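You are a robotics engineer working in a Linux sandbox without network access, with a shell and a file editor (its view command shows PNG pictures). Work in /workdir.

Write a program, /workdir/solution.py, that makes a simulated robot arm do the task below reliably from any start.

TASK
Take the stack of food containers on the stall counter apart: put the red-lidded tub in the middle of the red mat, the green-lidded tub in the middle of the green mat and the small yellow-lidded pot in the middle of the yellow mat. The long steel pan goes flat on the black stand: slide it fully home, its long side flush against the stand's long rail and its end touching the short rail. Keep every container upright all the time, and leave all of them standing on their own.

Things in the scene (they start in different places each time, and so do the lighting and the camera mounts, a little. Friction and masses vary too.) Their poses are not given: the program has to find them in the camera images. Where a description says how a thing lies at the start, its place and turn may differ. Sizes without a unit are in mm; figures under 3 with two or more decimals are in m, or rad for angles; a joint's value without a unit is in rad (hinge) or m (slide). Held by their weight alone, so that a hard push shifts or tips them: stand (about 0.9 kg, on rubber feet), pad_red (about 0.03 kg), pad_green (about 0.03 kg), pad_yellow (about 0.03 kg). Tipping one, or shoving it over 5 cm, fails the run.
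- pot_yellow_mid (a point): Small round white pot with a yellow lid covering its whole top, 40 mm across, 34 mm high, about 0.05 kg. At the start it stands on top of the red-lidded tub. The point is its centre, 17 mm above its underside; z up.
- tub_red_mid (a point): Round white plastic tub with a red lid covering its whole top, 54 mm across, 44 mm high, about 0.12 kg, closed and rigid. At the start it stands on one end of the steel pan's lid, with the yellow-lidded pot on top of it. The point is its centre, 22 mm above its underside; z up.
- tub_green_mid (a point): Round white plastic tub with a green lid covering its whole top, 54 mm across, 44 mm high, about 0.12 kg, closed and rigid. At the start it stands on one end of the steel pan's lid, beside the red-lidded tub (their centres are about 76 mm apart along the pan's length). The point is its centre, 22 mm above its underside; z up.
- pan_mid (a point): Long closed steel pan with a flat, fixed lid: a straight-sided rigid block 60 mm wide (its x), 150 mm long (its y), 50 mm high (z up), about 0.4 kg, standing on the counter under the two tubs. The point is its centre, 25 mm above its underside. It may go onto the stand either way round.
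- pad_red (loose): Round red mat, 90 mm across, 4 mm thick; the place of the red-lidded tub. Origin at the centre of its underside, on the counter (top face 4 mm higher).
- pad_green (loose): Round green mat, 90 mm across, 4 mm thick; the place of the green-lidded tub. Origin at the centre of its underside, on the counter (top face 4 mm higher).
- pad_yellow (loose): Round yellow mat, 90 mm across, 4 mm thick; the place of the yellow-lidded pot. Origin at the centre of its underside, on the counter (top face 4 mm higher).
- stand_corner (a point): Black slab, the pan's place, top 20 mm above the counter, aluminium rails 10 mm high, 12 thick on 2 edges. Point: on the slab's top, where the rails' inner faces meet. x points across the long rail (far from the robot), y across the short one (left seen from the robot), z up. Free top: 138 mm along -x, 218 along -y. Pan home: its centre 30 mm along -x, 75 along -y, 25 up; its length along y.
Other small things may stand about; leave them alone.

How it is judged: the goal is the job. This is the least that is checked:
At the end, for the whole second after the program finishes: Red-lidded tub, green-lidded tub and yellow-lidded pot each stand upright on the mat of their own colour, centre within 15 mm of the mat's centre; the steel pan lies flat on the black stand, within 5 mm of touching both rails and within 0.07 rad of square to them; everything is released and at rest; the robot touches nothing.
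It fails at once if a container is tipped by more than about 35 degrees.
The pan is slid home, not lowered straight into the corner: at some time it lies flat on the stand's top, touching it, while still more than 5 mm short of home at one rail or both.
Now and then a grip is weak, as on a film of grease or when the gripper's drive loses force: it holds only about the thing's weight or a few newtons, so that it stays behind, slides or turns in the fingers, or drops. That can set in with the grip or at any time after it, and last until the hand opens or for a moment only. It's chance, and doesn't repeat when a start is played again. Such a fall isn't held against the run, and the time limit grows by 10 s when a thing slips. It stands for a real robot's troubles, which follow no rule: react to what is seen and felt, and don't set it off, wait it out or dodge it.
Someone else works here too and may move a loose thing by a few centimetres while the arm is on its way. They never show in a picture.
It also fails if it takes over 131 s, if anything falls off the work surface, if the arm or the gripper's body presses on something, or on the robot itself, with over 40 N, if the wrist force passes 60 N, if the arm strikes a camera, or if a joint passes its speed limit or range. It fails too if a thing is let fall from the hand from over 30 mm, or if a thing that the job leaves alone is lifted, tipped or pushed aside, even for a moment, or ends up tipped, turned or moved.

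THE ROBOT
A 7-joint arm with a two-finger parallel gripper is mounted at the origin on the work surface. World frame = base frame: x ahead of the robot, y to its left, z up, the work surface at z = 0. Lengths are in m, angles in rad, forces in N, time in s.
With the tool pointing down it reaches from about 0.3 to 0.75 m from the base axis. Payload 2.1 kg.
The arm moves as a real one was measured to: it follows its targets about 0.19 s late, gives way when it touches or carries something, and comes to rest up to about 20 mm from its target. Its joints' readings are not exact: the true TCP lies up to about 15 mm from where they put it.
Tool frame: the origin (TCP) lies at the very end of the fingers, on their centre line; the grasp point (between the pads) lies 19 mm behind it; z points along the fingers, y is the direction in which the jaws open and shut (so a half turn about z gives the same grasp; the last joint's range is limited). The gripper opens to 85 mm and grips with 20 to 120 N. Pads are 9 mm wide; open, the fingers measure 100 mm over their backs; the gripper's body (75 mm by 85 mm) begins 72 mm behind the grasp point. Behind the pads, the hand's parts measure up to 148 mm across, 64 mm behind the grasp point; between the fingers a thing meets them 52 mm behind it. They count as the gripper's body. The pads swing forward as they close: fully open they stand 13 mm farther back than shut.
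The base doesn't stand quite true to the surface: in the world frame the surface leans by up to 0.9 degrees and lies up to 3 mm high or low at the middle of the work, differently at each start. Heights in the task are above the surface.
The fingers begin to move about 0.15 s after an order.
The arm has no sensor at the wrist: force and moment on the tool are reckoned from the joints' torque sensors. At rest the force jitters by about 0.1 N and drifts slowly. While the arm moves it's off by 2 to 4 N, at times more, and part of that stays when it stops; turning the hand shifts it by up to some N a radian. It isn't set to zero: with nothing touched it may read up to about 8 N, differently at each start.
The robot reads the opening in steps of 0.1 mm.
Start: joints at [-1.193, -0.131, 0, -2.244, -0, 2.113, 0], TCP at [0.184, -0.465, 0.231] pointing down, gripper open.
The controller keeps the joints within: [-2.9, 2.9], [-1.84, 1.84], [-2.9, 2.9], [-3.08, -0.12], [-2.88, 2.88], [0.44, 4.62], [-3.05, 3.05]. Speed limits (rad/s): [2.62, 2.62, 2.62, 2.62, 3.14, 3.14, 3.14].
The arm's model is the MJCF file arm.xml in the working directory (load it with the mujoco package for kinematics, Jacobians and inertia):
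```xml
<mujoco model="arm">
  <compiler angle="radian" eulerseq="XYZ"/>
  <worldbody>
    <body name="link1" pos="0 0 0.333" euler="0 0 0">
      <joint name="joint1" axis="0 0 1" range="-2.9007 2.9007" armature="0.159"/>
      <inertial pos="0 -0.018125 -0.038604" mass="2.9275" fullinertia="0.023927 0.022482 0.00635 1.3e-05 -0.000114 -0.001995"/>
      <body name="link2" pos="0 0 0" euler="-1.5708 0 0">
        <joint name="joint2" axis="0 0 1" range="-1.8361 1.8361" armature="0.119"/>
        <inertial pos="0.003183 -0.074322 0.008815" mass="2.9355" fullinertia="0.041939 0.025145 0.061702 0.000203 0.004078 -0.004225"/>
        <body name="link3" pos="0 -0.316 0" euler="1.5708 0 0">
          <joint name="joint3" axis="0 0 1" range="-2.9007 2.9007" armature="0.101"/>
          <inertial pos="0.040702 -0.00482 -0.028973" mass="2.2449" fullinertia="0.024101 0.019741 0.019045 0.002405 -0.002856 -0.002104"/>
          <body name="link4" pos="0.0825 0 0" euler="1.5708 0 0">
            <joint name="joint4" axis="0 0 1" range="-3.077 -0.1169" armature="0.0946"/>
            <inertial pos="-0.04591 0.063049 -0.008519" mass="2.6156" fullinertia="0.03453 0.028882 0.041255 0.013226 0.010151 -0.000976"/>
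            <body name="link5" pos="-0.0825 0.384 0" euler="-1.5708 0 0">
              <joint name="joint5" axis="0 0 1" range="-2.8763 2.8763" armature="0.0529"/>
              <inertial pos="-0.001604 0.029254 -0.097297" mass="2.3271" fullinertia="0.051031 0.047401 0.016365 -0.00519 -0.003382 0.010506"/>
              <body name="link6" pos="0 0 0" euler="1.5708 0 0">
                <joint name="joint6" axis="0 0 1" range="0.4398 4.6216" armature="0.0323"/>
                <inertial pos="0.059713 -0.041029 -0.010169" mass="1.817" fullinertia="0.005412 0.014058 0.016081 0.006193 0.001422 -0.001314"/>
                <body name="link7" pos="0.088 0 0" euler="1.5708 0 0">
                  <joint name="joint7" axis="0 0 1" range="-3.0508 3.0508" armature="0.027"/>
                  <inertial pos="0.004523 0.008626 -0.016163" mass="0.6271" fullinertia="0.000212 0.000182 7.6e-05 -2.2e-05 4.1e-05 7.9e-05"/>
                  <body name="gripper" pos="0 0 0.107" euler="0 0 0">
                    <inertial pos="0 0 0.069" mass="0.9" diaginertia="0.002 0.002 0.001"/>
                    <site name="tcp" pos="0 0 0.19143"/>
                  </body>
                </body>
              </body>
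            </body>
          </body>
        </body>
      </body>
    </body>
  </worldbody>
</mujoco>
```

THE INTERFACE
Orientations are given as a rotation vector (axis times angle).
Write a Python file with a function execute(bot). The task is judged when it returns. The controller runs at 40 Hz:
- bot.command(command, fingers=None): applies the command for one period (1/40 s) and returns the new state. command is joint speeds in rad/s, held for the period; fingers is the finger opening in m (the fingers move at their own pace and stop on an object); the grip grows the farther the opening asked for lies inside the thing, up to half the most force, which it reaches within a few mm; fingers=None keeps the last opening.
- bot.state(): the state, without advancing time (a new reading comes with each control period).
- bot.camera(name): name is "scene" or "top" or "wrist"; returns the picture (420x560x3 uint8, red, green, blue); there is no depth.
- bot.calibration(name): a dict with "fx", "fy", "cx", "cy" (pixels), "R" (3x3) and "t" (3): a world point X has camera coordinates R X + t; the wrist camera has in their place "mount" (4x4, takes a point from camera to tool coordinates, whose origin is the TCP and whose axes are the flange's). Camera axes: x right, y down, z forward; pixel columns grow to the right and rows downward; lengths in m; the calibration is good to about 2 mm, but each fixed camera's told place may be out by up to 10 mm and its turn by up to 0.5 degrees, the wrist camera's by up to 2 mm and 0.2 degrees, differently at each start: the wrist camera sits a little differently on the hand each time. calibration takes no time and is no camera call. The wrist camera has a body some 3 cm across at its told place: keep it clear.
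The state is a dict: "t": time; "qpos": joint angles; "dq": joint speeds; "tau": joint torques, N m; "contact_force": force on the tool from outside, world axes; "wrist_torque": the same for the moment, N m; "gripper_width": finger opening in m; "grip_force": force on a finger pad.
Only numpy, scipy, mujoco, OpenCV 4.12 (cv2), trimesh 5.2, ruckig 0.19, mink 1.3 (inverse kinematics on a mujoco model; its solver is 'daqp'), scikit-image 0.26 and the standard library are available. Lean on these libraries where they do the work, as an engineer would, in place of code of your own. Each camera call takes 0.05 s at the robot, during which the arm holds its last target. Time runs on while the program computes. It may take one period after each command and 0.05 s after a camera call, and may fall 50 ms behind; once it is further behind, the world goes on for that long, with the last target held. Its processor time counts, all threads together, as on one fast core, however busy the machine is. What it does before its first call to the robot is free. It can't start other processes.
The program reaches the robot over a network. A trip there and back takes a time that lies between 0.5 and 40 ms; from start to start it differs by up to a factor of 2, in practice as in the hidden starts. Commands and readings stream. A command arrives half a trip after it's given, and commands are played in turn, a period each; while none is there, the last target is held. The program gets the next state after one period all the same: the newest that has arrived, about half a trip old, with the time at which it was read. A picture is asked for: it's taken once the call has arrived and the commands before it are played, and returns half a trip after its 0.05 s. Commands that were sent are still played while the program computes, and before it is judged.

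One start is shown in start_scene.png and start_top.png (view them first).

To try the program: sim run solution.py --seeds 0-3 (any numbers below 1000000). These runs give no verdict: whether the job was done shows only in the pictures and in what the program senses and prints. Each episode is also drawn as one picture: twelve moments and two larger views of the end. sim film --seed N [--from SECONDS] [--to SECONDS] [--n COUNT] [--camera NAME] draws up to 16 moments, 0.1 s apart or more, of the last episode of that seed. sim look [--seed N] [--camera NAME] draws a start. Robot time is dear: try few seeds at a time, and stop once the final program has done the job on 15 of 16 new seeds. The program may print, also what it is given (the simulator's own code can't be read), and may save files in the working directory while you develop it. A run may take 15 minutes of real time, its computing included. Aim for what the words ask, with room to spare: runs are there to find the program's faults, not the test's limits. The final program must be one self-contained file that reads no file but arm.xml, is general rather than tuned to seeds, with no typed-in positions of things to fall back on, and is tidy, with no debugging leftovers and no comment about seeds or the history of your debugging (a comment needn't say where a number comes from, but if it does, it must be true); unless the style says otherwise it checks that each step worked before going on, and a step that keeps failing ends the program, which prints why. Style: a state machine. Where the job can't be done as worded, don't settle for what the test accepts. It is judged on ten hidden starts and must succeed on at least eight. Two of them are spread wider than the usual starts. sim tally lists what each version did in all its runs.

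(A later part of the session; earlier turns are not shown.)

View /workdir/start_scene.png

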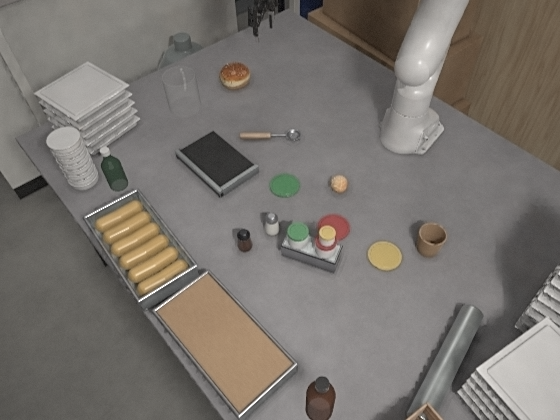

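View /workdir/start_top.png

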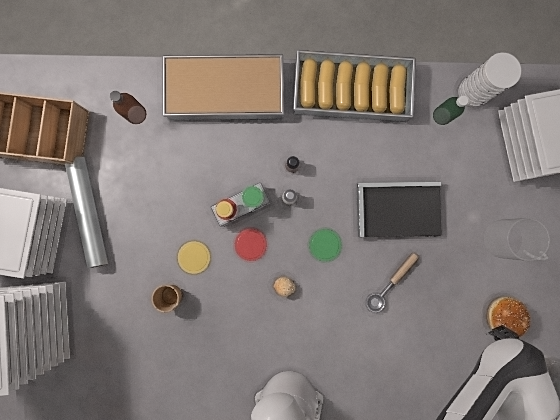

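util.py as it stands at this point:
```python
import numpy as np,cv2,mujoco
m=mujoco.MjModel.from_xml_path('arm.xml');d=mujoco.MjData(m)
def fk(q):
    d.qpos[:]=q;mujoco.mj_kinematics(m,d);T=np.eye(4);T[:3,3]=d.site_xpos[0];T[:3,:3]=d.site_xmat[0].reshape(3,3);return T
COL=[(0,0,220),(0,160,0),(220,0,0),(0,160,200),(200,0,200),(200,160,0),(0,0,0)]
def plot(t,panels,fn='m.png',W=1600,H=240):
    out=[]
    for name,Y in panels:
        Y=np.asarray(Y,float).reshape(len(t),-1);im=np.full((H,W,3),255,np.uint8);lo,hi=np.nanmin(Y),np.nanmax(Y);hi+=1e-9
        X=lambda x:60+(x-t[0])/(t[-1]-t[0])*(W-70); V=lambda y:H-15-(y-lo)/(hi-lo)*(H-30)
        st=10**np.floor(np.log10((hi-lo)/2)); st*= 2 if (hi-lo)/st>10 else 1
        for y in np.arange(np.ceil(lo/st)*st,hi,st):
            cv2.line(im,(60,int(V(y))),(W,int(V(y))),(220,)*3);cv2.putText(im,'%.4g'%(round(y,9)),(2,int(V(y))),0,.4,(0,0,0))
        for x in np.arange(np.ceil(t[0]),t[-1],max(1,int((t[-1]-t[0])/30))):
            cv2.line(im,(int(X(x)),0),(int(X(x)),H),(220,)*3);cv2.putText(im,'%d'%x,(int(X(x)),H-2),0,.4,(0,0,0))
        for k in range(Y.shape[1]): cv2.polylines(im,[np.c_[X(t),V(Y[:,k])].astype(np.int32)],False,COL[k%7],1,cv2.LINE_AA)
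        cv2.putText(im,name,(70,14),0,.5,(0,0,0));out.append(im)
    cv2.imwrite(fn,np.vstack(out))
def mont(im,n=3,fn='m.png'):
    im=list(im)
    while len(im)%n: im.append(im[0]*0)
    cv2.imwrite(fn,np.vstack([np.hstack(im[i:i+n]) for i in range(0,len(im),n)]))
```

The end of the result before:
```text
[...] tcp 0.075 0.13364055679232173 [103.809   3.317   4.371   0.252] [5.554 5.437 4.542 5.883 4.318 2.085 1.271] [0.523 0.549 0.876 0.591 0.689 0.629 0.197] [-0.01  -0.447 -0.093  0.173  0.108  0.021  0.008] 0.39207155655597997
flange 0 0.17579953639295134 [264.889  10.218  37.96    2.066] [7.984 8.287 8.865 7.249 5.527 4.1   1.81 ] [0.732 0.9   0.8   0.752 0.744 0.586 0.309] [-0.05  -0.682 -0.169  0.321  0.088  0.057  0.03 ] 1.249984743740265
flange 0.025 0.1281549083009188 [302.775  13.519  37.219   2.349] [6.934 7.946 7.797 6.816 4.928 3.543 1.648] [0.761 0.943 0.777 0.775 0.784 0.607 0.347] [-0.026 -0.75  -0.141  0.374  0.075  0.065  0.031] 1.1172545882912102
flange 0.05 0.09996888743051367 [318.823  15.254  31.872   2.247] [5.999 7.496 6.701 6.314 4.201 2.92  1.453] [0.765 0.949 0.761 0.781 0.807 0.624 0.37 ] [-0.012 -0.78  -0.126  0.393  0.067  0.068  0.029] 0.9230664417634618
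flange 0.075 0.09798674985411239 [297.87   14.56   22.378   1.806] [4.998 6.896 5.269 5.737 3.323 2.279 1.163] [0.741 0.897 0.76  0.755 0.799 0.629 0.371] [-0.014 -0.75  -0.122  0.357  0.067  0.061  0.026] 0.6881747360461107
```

```bash
cd /workdir; cat > an2.py <<'E'
import pickle
from util import *
log,pics,cal=pickle.load(open('d/p1.pkl','rb'))
a=cv2.resize(pics[3][1][160:320,150:400,::-1],None,fx=4,fy=4,interpolation=cv2.INTER_CUBIC)
b=cv2.resize(pics[5][1][160:320,280:530,::-1],None,fx=4,fy=4,interpolation=cv2.INTER_CUBIC)
c=cv2.resize(pics[0][2][120:280,200:450,::-1],None,fx=4,fy=4,interpolation=cv2.INTER_CUBIC)
e=cv2.resize(pics[0][3][130:290,170:420,::-1],None,fx=4,fy=4,interpolation=cv2.INTER_CUBIC)
mont([a,b,c,e],2)
E
python an2.py
```

View /workdir/m.png

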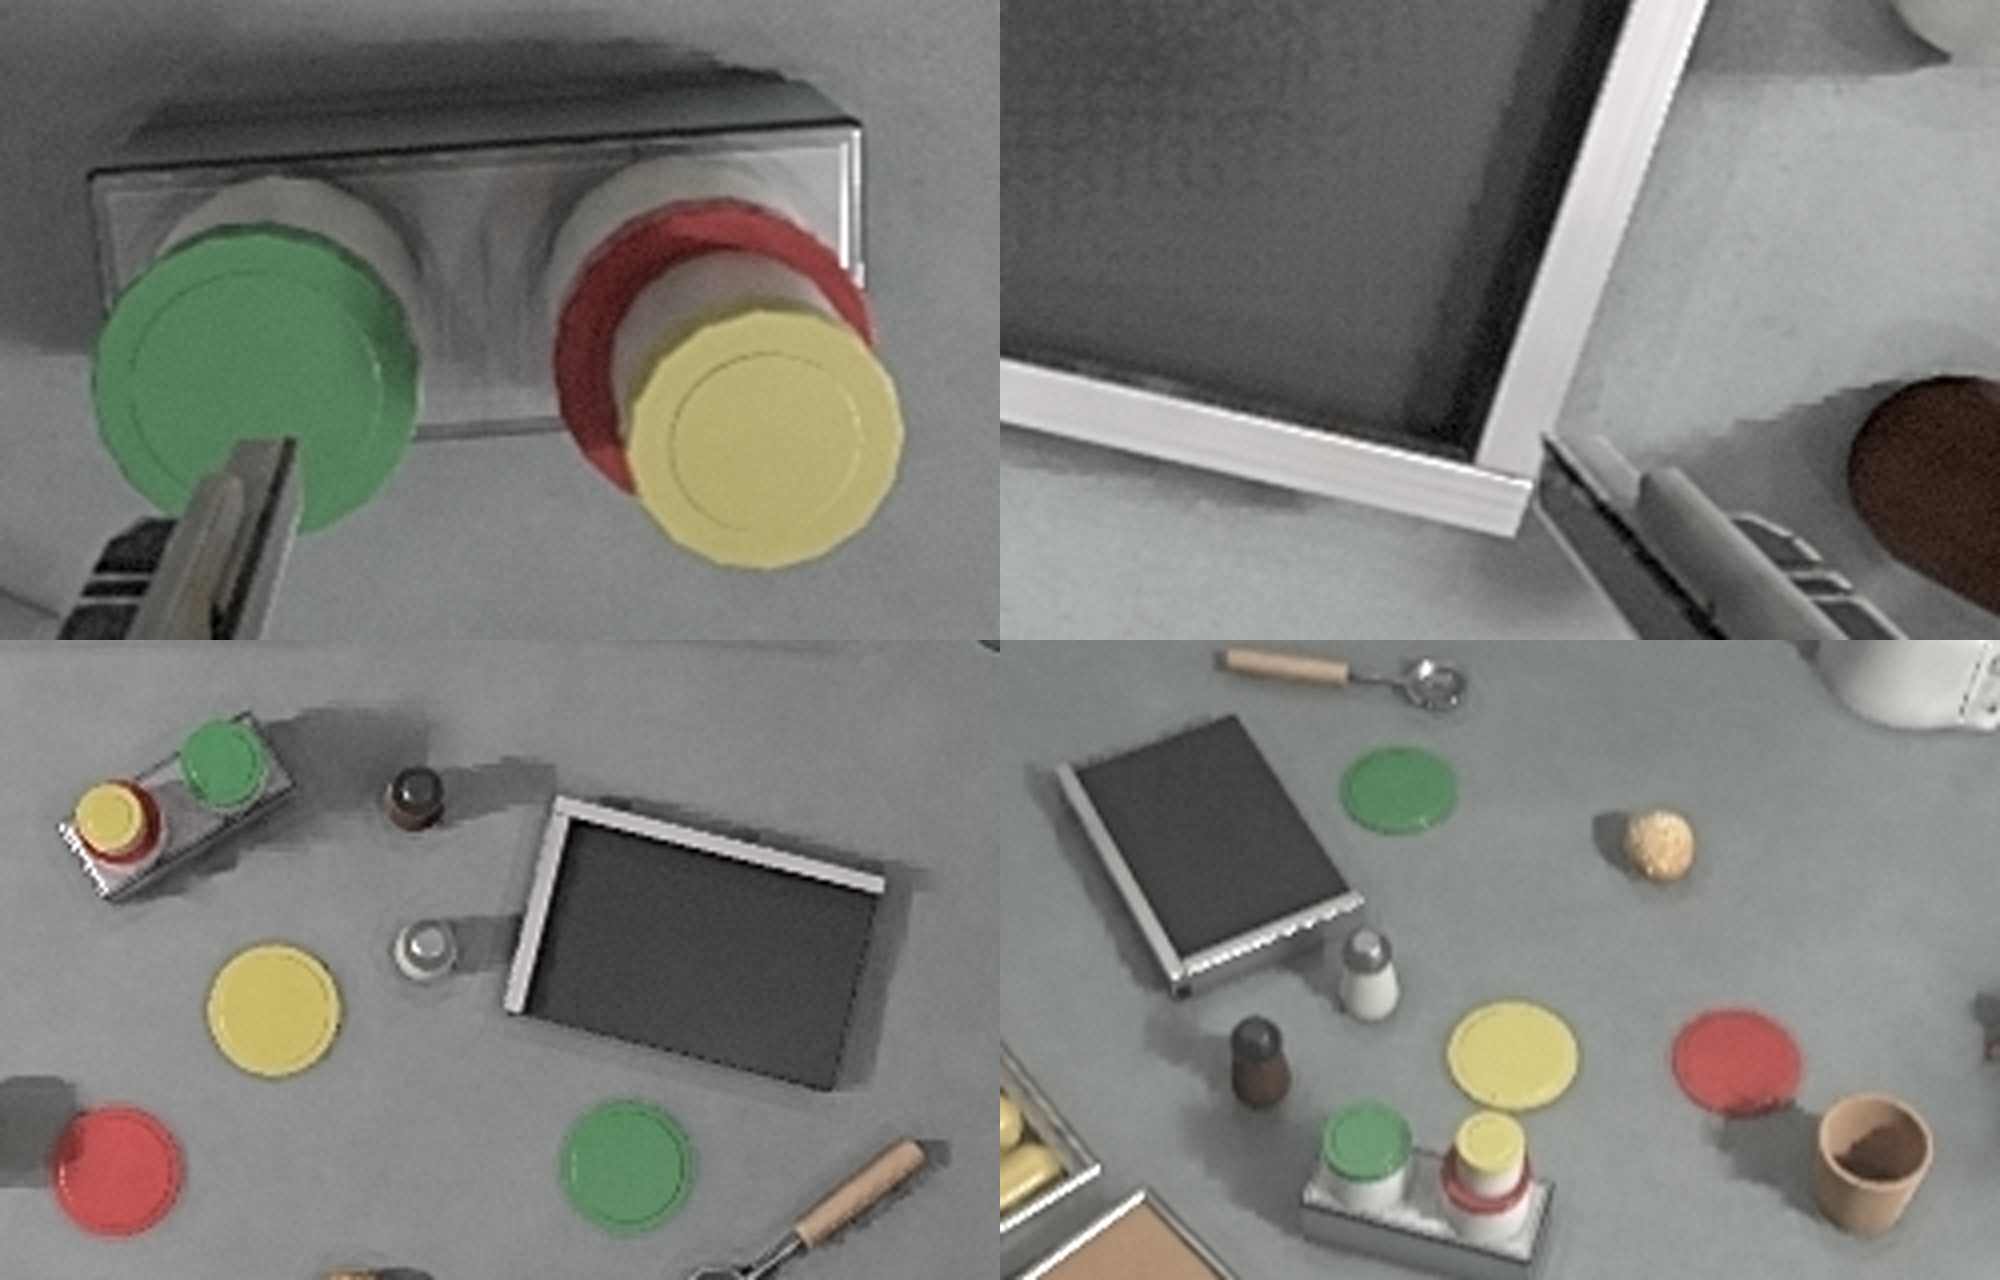

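```bash
cd /workdir; cat > armpart.py <<'E'
import numpy as np, mujoco, mink, ruckig
from collections import deque
from scipy.spatial.transform import Rotation

DT = 1 / 40


def wrap(angle, period=2 * np.pi):
    return (angle + period / 2) % period - period / 2


def down(yaw):
    """Orientation of the tool pointing down with its x axis at the given yaw."""
    return Rotation.from_euler("z", yaw).as_matrix() @ np.diag([1.0, -1.0, -1.0])


class Arm:
    """Makes the soft, sticky arm follow a reference pose (x, y, z, yaw), tool down."""

    # Approximate impedance and joint friction of the arm, fitted to logged motion.
    JOINT_STIFFNESS = np.diag([40.0, 30, 50, 25, 35, 25, 10])
    FLANGE_STIFFNESS = np.diag([350.0, 350, 350, 15, 15, 15])
    JOINT_DAMPING = np.diag([6.0, 7.5, 6.7, 6.3, 4.2, 2.9, 1.5])
    FLANGE_DAMPING = np.diag([35.0, 35, 35, 2.2, 2.2, 2.2])
    FRICTION = np.array([0.77, 0.95, 0.77, 0.8, 0.8, 0.63, 0.37])
    LAG = 4  # periods by which the arm trails the reference
    KI = 2.0; KP=1.0; FF=0.8; E0=0.004; V0=0.02; FE=0.6; DF=0.55

    def __init__(self, model):
        self.model = model
        self.data = mujoco.MjData(model)
        self.ik = mink.Configuration(model)
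        self.tcp_task = mink.FrameTask("tcp", "site", 1.0, 0.5)
        self.elbow_task = mink.PostureTask(model, [0, 0, 0.1, 0, 0, 0, 0])
        self.elbow_task.set_target(np.zeros(7))
        self.limits = [mink.ConfigurationLimit(model)]

    def connect(self, bot):
        self.bot = bot
        self.state = bot.state()
        q = np.array(self.state["qpos"])
        self.target = q.copy()
        self.ik.update(q)
        self.ref = self.pose()
        self.history = deque([q] * (self.LAG + 1), maxlen=self.LAG + 1)
        self.integral = np.zeros(7)
        self.offset = np.zeros(7)

    def frame(self):
        self.data.qpos[:] = self.state["qpos"]
        mujoco.mj_kinematics(self.model, self.data)
        frame = np.eye(4)
        frame[:3, :3] = self.data.site_xmat[0].reshape(3, 3)
        frame[:3, 3] = self.data.site_xpos[0]
        return frame

    def pose(self):
        frame = self.frame()
        q = self.state["qpos"]
        rough = q[0] + q[2] - q[6]
        return np.r_[frame[:3, 3], rough + wrap(np.arctan2(frame[1, 0], frame[0, 0]) - rough)]

    def step(self, ref=None):
        if ref is not None:
            self.ref = np.array(ref)
        self.tcp_task.set_target(mink.SE3.from_rotation_and_translation(
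            mink.SO3.from_matrix(down(self.ref[3])), self.ref[:3]))
        for _ in range(2):
            self.ik.integrate_inplace(mink.solve_ik(
                self.ik, [self.tcp_task, self.elbow_task], 1.0, "daqp", 1e-6, limits=self.limits), 1.0)
        q_ref = self.ik.q
        speed = (q_ref - self.history[-1]) / DT
        self.history.append(q_ref)
        jac = np.zeros((6, 7))
        mujoco.mj_jacBody(self.model, self.ik.data, jac[:3], jac[3:], self.model.body("gripper").id)
        stiffness = self.JOINT_STIFFNESS + jac.T @ self.FLANGE_STIFFNESS @ jac
        damping = self.JOINT_DAMPING + jac.T @ self.FLANGE_DAMPING @ jac
        error = self.history[0] - self.state["qpos"]
        self.integral += self.KI * DT * stiffness @ np.clip(error, -0.01, 0.01)
        push = np.clip(self.FF * np.tanh(speed / self.V0) + self.FE*np.tanh(error / self.E0), -1, 1)
        torque = damping @ speed - stiffness @ (q_ref - self.history[-3]) + self.FRICTION * push + self.integral
        self.offset += 0.5 * (np.linalg.solve(stiffness, torque) + self.KP * error - self.offset)
        command = np.clip((q_ref + self.offset - self.target) / DT, -2.0, 2.0)
        self.target += command * DT
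        self.state = self.bot.command(command)

    def path(self, goal, speed, turn=1.5):
        delta = np.array(goal) - self.ref
        start = self.ref.copy()
        span = max(np.linalg.norm(delta[:3]) / speed, abs(delta[3]) / turn, 1e-3)
        inp = ruckig.InputParameter(1)
        inp.target_position = [span]
        inp.max_velocity, inp.max_acceleration, inp.max_jerk = [1.0], [3.0], [15.0]
        traj = ruckig.Trajectory(1)
        ruckig.Ruckig(1).calculate(inp, traj)
        for t in np.arange(DT, traj.duration + DT, DT):
            yield start + delta * traj.at_time(min(t, traj.duration))[0][0] / span
E
cat > loc.py <<'E'
import numpy as np,mujoco,pickle
from armpart import *
import util
class Bot:
    def __init__(s,fs=1.,delay=.045,kx=350):
        s.m=m=mujoco.MjModel.from_xml_path('arm.xml');m.opt.gravity[:]=0;m.opt.timestep=.00125
        m.dof_frictionloss[:]=Arm.FRICTION*fs;m.dof_solimp[:,:2]=.99;m.dof_solref[:,0]=.005
        s.d=mujoco.MjData(m);s.d.qpos[:]=[-1.193,-.131,0,-2.244,0,2.113,0];s.qt=s.d.qpos.copy();s.buf=[s.qt.copy()]*int(delay/.00125);s.kx=np.r_[[kx]*3,[15]*3];s.log=[]
        mujoco.mj_forward(m,s.d)
    def state(s): return dict(t=s.d.time,qpos=s.d.qpos.copy(),dq=s.d.qvel.copy())
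    def command(s,v,f=None):
        m,d=s.m,s.d;J=np.zeros((6,7))
        for i in range(20):
            s.qt=s.qt+v*.00125;s.buf.append(s.qt);e=s.buf.pop(0)-d.qpos
            mujoco.mj_jacBody(m,d,J[:3],J[3:],8)
            d.qfrc_applied[:]=Arm.JOINT_STIFFNESS@e-Arm.JOINT_DAMPING@d.qvel+J.T@(s.kx*(J@e)-Arm.FLANGE_DAMPING@J@d.qvel)+np.array([0,.78,.1,-.39,0,-.06,0])+d.qfrc_bias
            mujoco.mj_step(m,d)
        return s.state()
def run(bot,show=False,**kw):
    Arm_=type('A',(Arm,),kw);a=Arm_(mujoco.MjModel.from_xml_path('arm.xml'));a.connect(bot);L=[];ends=[]
    def rec(): 
        T=a.frame();L.append((a.state['t'],*a.ref,*a.pose(),*T[:2,2]))
    for g,v in [([.6,.1,.2,.5],.4),([.61,.095,.16,.55],.1),([.612,.094,.10,.55],.08),([.612,.094,.16,.55],.15),([.45,-.15,.16,-.3],.25),([.453,-.148,.16,-.3],.1),([.453,-.148,.04,-.3],.12),([.453,-.148,.02,-.3],.02),([.473,-.148,.02,-.3],.015)]:
        for p in a.path(g,v): a.step(p);rec()
        for i in range(32):
            a.step();rec()
            if i in(11,31): ends.append(L[-1])
    L=np.array(L);E=np.array(ends);err=L[a.LAG:,5:9]-L[:-a.LAG,1:5]
    e=np.linalg.norm(E[:,5:8]-E[:,1:4],axis=1)*1e3
    if show: util.plot(L[a.LAG:,0],[('p',L[a.LAG:,5:8]),('err',err[:,:3]*1e3),('ang',np.c_[err[:,3],L[a.LAG:,9:]])],H=330)
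    return np.round([np.sqrt((err[:,:3]**2).sum(1).mean())*1e3,e[::2].mean(),e[::2].max(),e[1::2].mean(),e[1::2].max(),np.abs(E[:,9:]).mean()*1e3,np.abs(E[:,8]-E[:,4]).mean()*1e3],2)
if __name__=='__main__':
    for kw in [{},dict(KP=0),dict(KP=2),dict(KI=1),dict(KI=4),dict(FE=0.3),dict(FE=1),dict(E0=.002),dict(E0=.002,FE=.8,KP=.5),dict(FF=.5),dict(LAG=3),dict(LAG=5)]:
        print(kw,*[run(Bot(*b),**kw) for b in [(1,.045),(.6,.075),(1.6,.06)]])
    run(Bot(),True)
E
OMP_NUM_THREADS=1 python loc.py
```

View /workdir/m.png

```text
{} [3.9  1.47 3.7  0.89 1.42 1.02 0.9 ] [4.69 2.67 5.6  1.33 2.87 1.43 1.26] [4.53 2.51 5.77 1.96 3.88 1.55 1.34]
{'KP': 0} [4.68 2.82 6.86 1.26 3.   1.21 1.35] [5.65 3.77 9.89 1.14 2.8  0.84 3.74] [ 6.58  6.8  12.65  3.68  6.49  4.76  3.31]
{'KP': 2} [ 79.35  67.55 115.37  66.81 156.35   5.32  78.  ] [131.58 113.03 222.34 153.64 225.63  65.45  90.99] [ 91.64  80.56 117.71  82.08 127.41   7.98  95.24]
{'KI': 1} [3.58 1.35 2.84 0.96 1.64 1.05 0.7 ] [4.12 2.59 5.38 1.36 2.9  1.31 1.74] [4.15 2.59 5.36 2.25 4.2  1.65 1.3 ]
{'KI': 4} [4.42 2.1  4.48 0.83 1.47 1.19 0.9 ] [6.7  4.54 9.4  3.17 8.51 1.81 2.19] [5.18 3.33 7.14 1.39 3.74 1.91 2.53]
{'FE': 0.3} [4.07 1.99 4.27 1.2  1.72 1.73 0.99] [4.71 2.58 6.   1.59 2.78 1.66 2.11] [4.74 2.78 7.05 2.18 5.06 1.91 1.54]
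{'FE': 1} [3.88 1.56 3.55 0.78 1.41 0.97 0.76] [5.08 3.21 9.15 1.72 4.7  1.82 0.98] [4.38 2.42 4.38 1.48 2.86 1.32 1.48]
{'E0': 0.002} [3.87 1.57 3.75 0.87 1.34 1.01 0.87] [4.81 2.55 5.85 1.4  3.85 1.18 1.09] [4.51 2.64 5.58 1.87 3.71 1.55 1.67]
{'E0': 0.002, 'FE': 0.8, 'KP': 0.5} [4.   1.54 3.7  0.86 1.34 1.1  0.55] [4.72 1.59 4.45 1.75 4.01 0.95 1.5 ] [4.93 2.79 6.5  1.83 4.46 1.21 1.87]
{'FF': 0.5} [3.96 1.44 4.11 1.01 1.8  0.8  0.76] [4.73 2.69 5.18 1.16 2.5  1.62 1.91] [4.6  2.85 5.96 1.97 4.27 1.63 1.59]
{'LAG': 3} [3.96 1.67 2.85 1.14 2.41 1.26 1.8 ] [5.27 2.61 6.47 1.54 3.82 1.26 2.12] [5.06 2.84 5.93 2.23 4.37 2.13 2.23]
{'LAG': 5} [4.2  1.4  5.   0.66 1.53 0.97 1.38] [4.48 2.78 5.65 1.2  2.25 1.42 1.05] [4.39 2.11 4.63 1.79 3.64 1.44 0.94]
```

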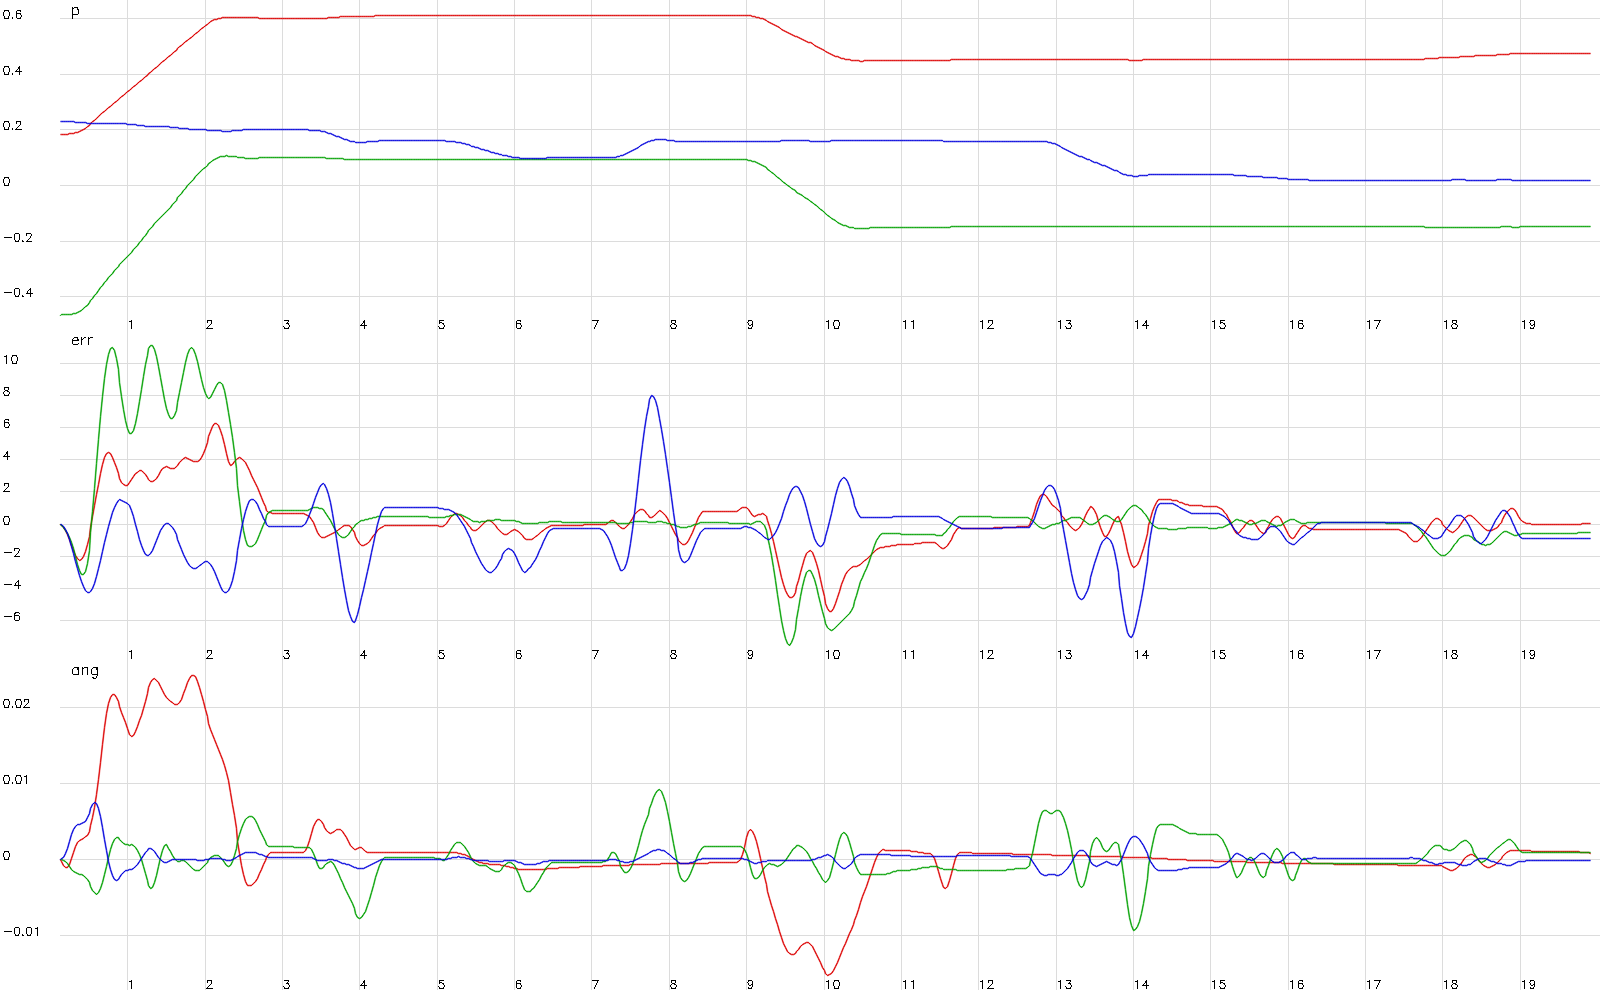

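```bash
cd /workdir; python - <<'E'
s=open('armpart.py').read()
a=s.index("        q_ref = self.ik.q");b=s.index("        self.target += command")
s=s[:a]+'''        self.history.append(self.ik.q)
        before, q_ref, after = self.history[-3], self.history[-2], self.history[-1]
        speed = (after - before) / (2 * DT)
        accel = (after - 2 * q_ref + before) / DT ** 2
        self.data.qpos[:] = q_ref
        mujoco.mj_forward(self.model, self.data)
        jac = np.zeros((6, 7))
        mujoco.mj_jacBody(self.model, self.data, jac[:3], jac[3:], self.model.body("gripper").id)
        inertial = np.zeros(7)
        mujoco.mj_mulM(self.model, self.data, inertial, np.clip(accel,-4,4))
        stiffness = self.JOINT_STIFFNESS + jac.T @ self.FLANGE_STIFFNESS @ jac
        damping = self.JOINT_DAMPING + jac.T @ self.FLANGE_DAMPING @ jac
        error = self.history[0] - self.state["qpos"]
        self.integral += self.KI * DT * stiffness @ np.clip(error, -self.EC, self.EC)
        push = np.clip(self.FF * np.tanh(speed / self.V0) + self.FE*np.tanh(error / self.E0), -self.PM, self.PM)
        torque = inertial + damping @ speed + self.FRICTION * push + self.integral
        self.offset += self.AL * (np.linalg.solve(stiffness, torque) + self.KP * error - self.offset)
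        command = np.clip((q_ref + self.offset - self.target) / DT, -2.0, 2.0)
'''+s[b:]
s=s.replace("KI = 2.0; KP=1.0; FF=0.8; E0=0.004; V0=0.02; FE=0.6; DF=0.55","KI = 1.5; KP=.3; FF=0.8; E0=0.002; V0=0.02; FE=0.8; AL=.7;EC=.005;PM=1.2")
open('armpart.py','w').write(s)
s=open('loc.py').read()
s=s.replace("[{},dict(KP=0),dict(KP=2),dict(KI=1),dict(KI=4),dict(FE=0.3),dict(FE=1),dict(E0=.002),dict(E0=.002,FE=.8,KP=.5),dict(FF=.5),dict(LAG=3),dict(LAG=5)]","[{},dict(KP=0),dict(KP=.6),dict(KI=.7),dict(KI=3),dict(FE=0.5),dict(FE=1.1),dict(E0=.001),dict(E0=.004),dict(FF=.5),dict(FF=1),dict(V0=.008),dict(LAG=3),dict(LAG=5)]")
open('loc.py','w').write(s)
E
OMP_NUM_THREADS=1 python loc.py
```

```text
{} [3.72 0.74 1.08 0.63 0.95 0.49 0.88] [2.95 1.05 1.89 0.58 1.11 0.59 0.77] [3.36 1.47 3.55 1.37 3.2  2.22 1.45]
{'KP': 0} [3.7  0.94 1.51 0.74 1.37 0.66 1.26] [2.79 1.11 3.09 0.75 1.31 0.65 1.12] [3.64 2.2  3.96 1.99 3.17 2.6  2.71]
{'KP': 0.6} [3.78 0.85 1.45 0.76 1.2  0.65 0.94] [3.08 1.22 2.23 0.54 1.22 0.59 0.66] [3.36 1.53 3.44 1.41 2.63 1.56 1.07]
{'KI': 0.7} [3.75 1.   1.49 0.96 1.45 0.79 0.75] [2.59 0.85 1.27 0.64 0.85 0.41 0.58] [3.15 1.69 3.2  1.61 3.16 1.8  2.15]
{'KI': 3} [3.68 0.79 1.51 0.55 0.83 0.66 0.76] [3.35 1.13 2.85 0.43 0.71 0.62 0.76] [3.66 1.81 3.09 1.12 2.16 2.26 0.99]
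{'FE': 0.5} [3.77 0.97 1.73 0.86 1.38 0.63 1.29] [2.95 0.91 2.55 0.67 1.55 0.42 1.84] [3.34 1.43 3.18 1.31 2.39 2.56 3.27]
{'FE': 1.1} [3.7  0.69 1.11 0.64 0.94 0.63 0.64] [3.07 1.32 2.38 1.29 2.3  1.58 0.66] [3.31 1.57 3.17 1.34 2.27 1.59 0.79]
{'E0': 0.001} [3.71 0.79 1.28 0.6  0.95 0.48 0.64] [2.93 1.11 2.01 0.42 0.99 0.32 0.67] [3.36 1.61 3.5  1.51 2.98 2.25 0.94]
{'E0': 0.004} [3.77 0.91 1.89 0.79 1.67 0.69 1.24] [2.91 0.8  1.85 0.74 1.63 0.55 1.71] [3.33 1.33 3.13 1.22 2.39 2.15 2.92]
{'FF': 0.5} [3.72 1.07 1.61 0.95 1.39 0.73 0.87] [2.94 1.04 2.11 0.67 1.13 0.51 1.04] [3.45 1.86 4.16 1.74 3.27 2.39 1.83]
{'FF': 1} [3.75 0.75 1.28 0.67 1.1  0.37 0.91] [2.93 0.96 1.67 0.63 1.15 0.51 0.76] [3.3  1.32 3.69 1.2  2.55 1.94 1.62]
{'V0': 0.008} [3.73 0.9  1.38 0.77 1.19 0.34 0.65] [2.9  1.07 2.   0.63 1.15 0.65 0.82] [3.33 1.51 3.71 1.42 3.08 2.08 1.31]
{'LAG': 3} [2.91 1.15 2.25 1.06 1.95 0.56 1.26] [2.6  1.3  3.02 0.93 2.23 0.56 1.68] [3.09 2.21 4.99 2.1  4.61 2.38 1.8 ]
{'LAG': 5} [5.1  1.17 3.18 0.91 1.82 0.91 2.22] [3.84 0.7  1.07 0.41 0.66 0.47 0.74] [4.1  1.58 2.9  1.34 2.67 2.01 2.82]
```

```bash
cd /workdir; cat > vispart.py <<'E'
import numpy as np, cv2
from scipy.ndimage import map_coordinates
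from scipy.optimize import least_squares
from scipy.spatial import cKDTree
from skimage.measure import find_contours
from collections import namedtuple
cv2.setNumThreads(1)

HUES = {"red": (0, 9), "green": (66, 18), "yellow": (26, 7)}  # OpenCV hue: middle, half width


def turn(yaw):
    return np.array([[np.cos(yaw), -np.sin(yaw)], [np.sin(yaw), np.cos(yaw)]])


class View:
    """A picture together with the pose of the camera that took it."""

    def __init__(self, image, calibration, tool=None):
        self.image = image
        self.focal = np.array([calibration["fx"], calibration["fy"]])
        self.centre = np.array([calibration["cx"], calibration["cy"]])
        if "mount" in calibration:
            pose = tool @ np.array(calibration["mount"])
            self.axes, self.origin = pose[:3, :3], pose[:3, 3]
        else:
            self.axes = np.array(calibration["R"]).T
            self.origin = -self.axes @ np.array(calibration["t"])

    def project(self, points):
        local = (points - self.origin) @ self.axes
        return local[..., :2] / local[..., 2:] * self.focal + self.centre

    def on_plane(self, pixels, z):
        """Where the pixels' rays meet the level plane at height z."""
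        flat = (pixels - self.centre) / self.focal
        rays = flat @ self.axes[:, :2].T + self.axes[:, 2]
        return self.origin[:2] + rays[..., :2] * (z - self.origin[2]) / rays[..., 2:]

    def pixel_size(self, z):
        return (self.origin[2] - z) / self.focal[0]

    def outline(self, colour):
        """Pairs of points on the edge of a colour's patches: one on it, one a pixel inside."""
        hsv = cv2.cvtColor(cv2.GaussianBlur(self.image, (0, 0), 0.7), cv2.COLOR_RGB2HSV)
        hue, half = HUES[colour]
        off = np.abs((hsv[..., 0].astype(np.int16) - hue + 90) % 180 - 90)
        mask = ((off <= half) & (hsv[..., 1] > 65) & (hsv[..., 2] > 40)).astype(np.uint8)
        count, labels, stats, _ = cv2.connectedComponentsWithStats(mask)
        rgb = self.image.astype(np.float32)
        edge, inner = [np.zeros((0, 2))], [np.zeros((0, 2))]
        for label in np.flatnonzero(stats[1:, 4] > 40) + 1:
            x, y, w, h, _ = stats[label]
            x0, y0 = max(x - 4, 0), max(y - 4, 0)
            box = np.s_[y0:y + h + 4, x0:x + w + 4]
            patch = (labels[box] == label).astype(np.uint8)
            tint = np.median(rgb[box][patch > 0], axis=0)
            tint -= tint.mean()
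            chroma = cv2.GaussianBlur(rgb[box] @ tint / (tint @ tint), (0, 0), 0.7)
            chroma *= cv2.dilate(patch, np.ones((5, 5), np.uint8))
            level = np.clip(cv2.dilate(chroma, np.ones((7, 7), np.uint8)), 0.5, 1.2)
            for line in find_contours(chroma / level, 0.5):
                if len(line) > 20:
                    line = line[:, ::-1] + [x0, y0]
                    along = line[8:] - line[:-8]
                    along /= np.linalg.norm(along, axis=1, keepdims=True) + 1e-9
                    edge.append(line[4:-4])
                    inner.append(line[4:-4] + along @ [[0, 1], [-1, 0]])
        return np.vstack(edge), np.vstack(inner)


Disc = namedtuple("Disc", "top share")


def find_disc(view, colour, radius, thickness, z, near=None, reach=0.06, fit_z=False):
    edge, inner = view.outline(colour)
    points = view.on_plane(edge, z - thickness / 2)
    inward = view.on_plane(inner, z - thickness / 2) - points
    inward /= np.linalg.norm(inward, axis=1, keepdims=True) + 1e-12
    votes = points + radius * inward
    pick = np.ones(len(votes), bool) if near is None else np.linalg.norm(votes - near[:2], axis=1) < reach
    if pick.sum() < 15:
        return None
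    votes = votes[pick]
    size = view.pixel_size(z)
    window = 0.2 * radius
    counts = cKDTree(votes).query_ball_point(votes[::3], window, return_length=True)
    close = np.linalg.norm(votes - votes[::3][counts.argmax()], axis=1) < window
    top = np.r_[votes[close].mean(axis=0), z]
    chosen = np.zeros(len(edge), bool)
    chosen[np.flatnonzero(pick)[close]] = True

    def misfit(x, pixels):
        height = x[2] if len(x) == 3 else z
        spans = [np.linalg.norm(view.on_plane(pixels, height - d) - x[:2], axis=1) for d in (0, thickness)]
        return (np.minimum(*spans) - radius) / view.pixel_size(height)

    x = top if fit_z else top[:2]
    for tolerance in (2.0, 1.2):
        if chosen.sum() < 15:
            return None
        x = least_squares(misfit, x, args=(edge[chosen],), loss="cauchy", f_scale=0.5, x_scale=1e-3, xtol=1e-5, max_nfev=15).x
        radial = x[:2] - points
        facing = np.sum(radial * inward, axis=1) > 0.8 * np.linalg.norm(radial, axis=1)
        chosen = (np.abs(misfit(x, edge)) < tolerance) & facing
    bearings = np.arctan2(radial[chosen, 1], radial[chosen, 0])
    share = np.count_nonzero(np.histogram(bearings, 24, (-np.pi, np.pi))[0]) / 24
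    return Disc(np.r_[x, z][:3], share)
E
cat > an3.py <<'E'
import pickle,time
from util import *
from vispart import *
np.set_printoptions(precision=4,suppress=True,linewidth=150)
log,pics,cal=pickle.load(open('d/p1.pkl','rb'))
A=lambda k:np.array([l[k] for l in log]); t=A('t')
print('touch',fk(A('qpos')[np.argmax(A('grip_force')>0)+3])[:3,3])
for nm,k in(('top',2),('scene',3)):
  v=View(pics[0][k],cal[nm])
  for c in HUES: print(nm,c,find_disc(v,c,.045,.004,.004),find_disc(v,c,.02 if c=='yellow' else .027,.005,.128 if c=='yellow' else .094))
for i,p in enumerate(pics):
    v=View(p[1],cal['wrist'],fk(p[0]['qpos']));t0=time.time()
    print(i,fk(p[0]['qpos'])[:3,3],'mat',find_disc(v,'green',.045,.004,.004,fit_z=True),time.time()-t0)
    if i in(1,2,3):
        print('  ymat',find_disc(v,'yellow',.045,.004,.004,np.array([.52,.06]),fit_z=True))
        for c,r,z in(('green',.027,.094),('red',.027,.094),('yellow',.02,.128)): print('  ',c,find_disc(v,c,r,.005,z,np.array([.63,.13]),.1,fit_z=True))
from scipy.optimize import least_squares
vt,vs=View(pics[0][2],cal['top']),View(pics[0][3],cal['scene'])
for nm,a,b in[('salt',(428/4+200,(943-640)/4+120),(368/4+170,(943-640)/4+130)),('pepper',(416/4+200,(790-640)/4+120),(255/4+170,(1033-640)/4+130)),('cup',(177,245),(875/4+170,(1140-640)/4+130)),('ylid',(110/4+200,(817-640)/4+120),(490/4+170,(1137-640)/4+130))]:
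    print(nm,least_squares(lambda x:np.r_[vt.project(x)-a,vs.project(x)-b],[.5,0,.05]).x)
E
python an3.py
```

```text
touch [ 0.4486 -0.1801  0.008 ]
top red Disc(top=array([0.3952, 0.1854, 0.004 ]), share=np.float64(1.0)) Disc(top=array([0.6232, 0.1742, 0.094 ]), share=np.float64(0.625))
top green Disc(top=array([ 0.4017, -0.1672,  0.004 ]), share=np.float64(0.9583333333333334)) Disc(top=array([0.6651, 0.1085, 0.094 ]), share=np.float64(0.9166666666666666))
top yellow Disc(top=array([0.508 , 0.0773, 0.004 ]), share=np.float64(0.9583333333333334)) Disc(top=array([ 0.8786, -0.0909,  0.128 ]), share=np.float64(0.6666666666666666))
scene red Disc(top=array([0.3831, 0.1817, 0.004 ]), share=np.float64(0.875)) Disc(top=array([0.6148, 0.1743, 0.094 ]), share=np.float64(0.625))
scene green Disc(top=array([ 0.3933, -0.1691,  0.004 ]), share=np.float64(0.9583333333333334)) Disc(top=array([0.653 , 0.1007, 0.094 ]), share=np.float64(0.5416666666666666))
scene yellow Disc(top=array([0.497 , 0.0743, 0.004 ]), share=np.float64(0.9583333333333334)) Disc(top=array([0.613 , 0.1731, 0.128 ]), share=np.float64(0.7083333333333334))
0 [ 0.1835 -0.4623  0.2274] mat None 0.0024111270904541016
1 [ 0.4487 -0.0051  0.2655] mat Disc(top=array([ 0.4036, -0.1786,  0.0102]), share=np.float64(1.0)) 0.008803844451904297
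  ymat Disc(top=array([0.5123, 0.0657, 0.0089]), share=np.float64(1.0))
   green Disc(top=array([0.725 , 0.1211, 0.0236]), share=np.float64(0.125))
   red Disc(top=array([0.5996, 0.1469, 0.1354]), share=np.float64(0.041666666666666664))
   yellow Disc(top=array([0.6975, 0.2101, 0.0406]), share=np.float64(0.041666666666666664))
2 [0.6173 0.1403 0.2369] mat Disc(top=array([ 0.7505,  0.0825, -0.1075]), share=np.float64(0.20833333333333334)) 0.00921177864074707
  ymat Disc(top=array([0.5119, 0.0664, 0.0126]), share=np.float64(1.0))
   green Disc(top=array([0.6659, 0.0979, 0.1065]), share=np.float64(1.0))
   red Disc(top=array([0.6257, 0.1639, 0.1086]), share=np.float64(0.7083333333333334))
   yellow Disc(top=array([0.6227, 0.1649, 0.1448]), share=np.float64(1.0))
3 [0.6171 0.1415 0.1704] mat Disc(top=array([ 0.7317,  0.1051, -0.0496]), share=np.float64(0.75)) 0.01074528694152832
  ymat Disc(top=array([0.5109, 0.0682, 0.0122]), share=np.float64(0.75))
   green Disc(top=array([0.6648, 0.0999, 0.1062]), share=np.float64(0.9166666666666666))
   red Disc(top=array([0.6249, 0.1655, 0.1069]), share=np.float64(0.75))
   yellow Disc(top=array([0.6222, 0.1658, 0.1428]), share=np.float64(0.9166666666666666))
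4 [ 0.5969 -0.2008  0.1976] mat Disc(top=array([ 0.4012, -0.1762,  0.0094]), share=np.float64(0.25)) 0.007064342498779297
5 [ 0.5972 -0.2017  0.118 ] mat None 0.0073757171630859375
6 [ 0.4526 -0.1788  0.1164] mat Disc(top=array([ 0.403 , -0.1744,  0.0077]), share=np.float64(1.0)) 0.011262655258178711
7 [ 0.4515 -0.1623  0.1159] mat Disc(top=array([ 0.4032, -0.1743,  0.0078]), share=np.float64(1.0)) 0.010203123092651367
8 [ 0.4489 -0.1729  0.1162] mat Disc(top=array([ 0.4031, -0.1743,  0.0079]), share=np.float64(1.0)) 0.010133028030395508
9 [ 0.4486 -0.1805  0.0621] mat Disc(top=array([ 0.4036, -0.1729,  0.0078]), share=np.float64(1.0)) 0.012143850326538086
10 [ 0.4514 -0.1812  0.0077] mat Disc(top=array([ 0.4071, -0.1727,  0.0084]), share=np.float64(1.0)) 0.016930341720581055
11 [ 0.453  -0.1789  0.0934] mat Disc(top=array([ 0.4069, -0.1583,  0.0077]), share=np.float64(1.0)) 0.011156797409057617
salt [ 0.546  -0.0254  0.0727]
pepper [ 0.6482 -0.0176  0.0696]
cup [0.4143 0.3112 0.086 ]
ylid [0.6176 0.1756 0.14  ]
```

```bash
cd /workdir; cat > an4.py <<'E'
import pickle,time
from util import *
from vispart import *
log,pics,cal=pickle.load(open('d/p1.pkl','rb'))
out=[]
for i in [1,2,3,4,5,6,8,9,10,11,12,13]:
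    im=cv2.imread(f'pics/look_{i}.png')[...,::-1].copy()
    t0=time.time()
    sm=cv2.GaussianBlur(im,(0,0),0.8).astype(np.float32)+1
    bg=cv2.medianBlur(im,61).astype(np.float32)+1
    r=np.log(sm/bg); 
    g=np.log(sm.mean(2))
    grad=np.hypot(cv2.Sobel(g,-1,1,0),cv2.Sobel(g,-1,0,1))/8
    m1=(np.ptp(r,axis=2)>0.2); m2=grad>0.11; m3=(r.mean(2)<-0.65)
    o=im.copy();o[m3]=(0,0,255);o[m1]=(0,255,255);o[m2]=(255,0,255)
    out.append(cv2.resize(o[100:340,110:470,::-1],None,fx=1.6,fy=1.6))
print(time.time()-t0)
mont(out)
E
python an4.py
```

View /workdir/m.png

```text
0.0393671989440918
```

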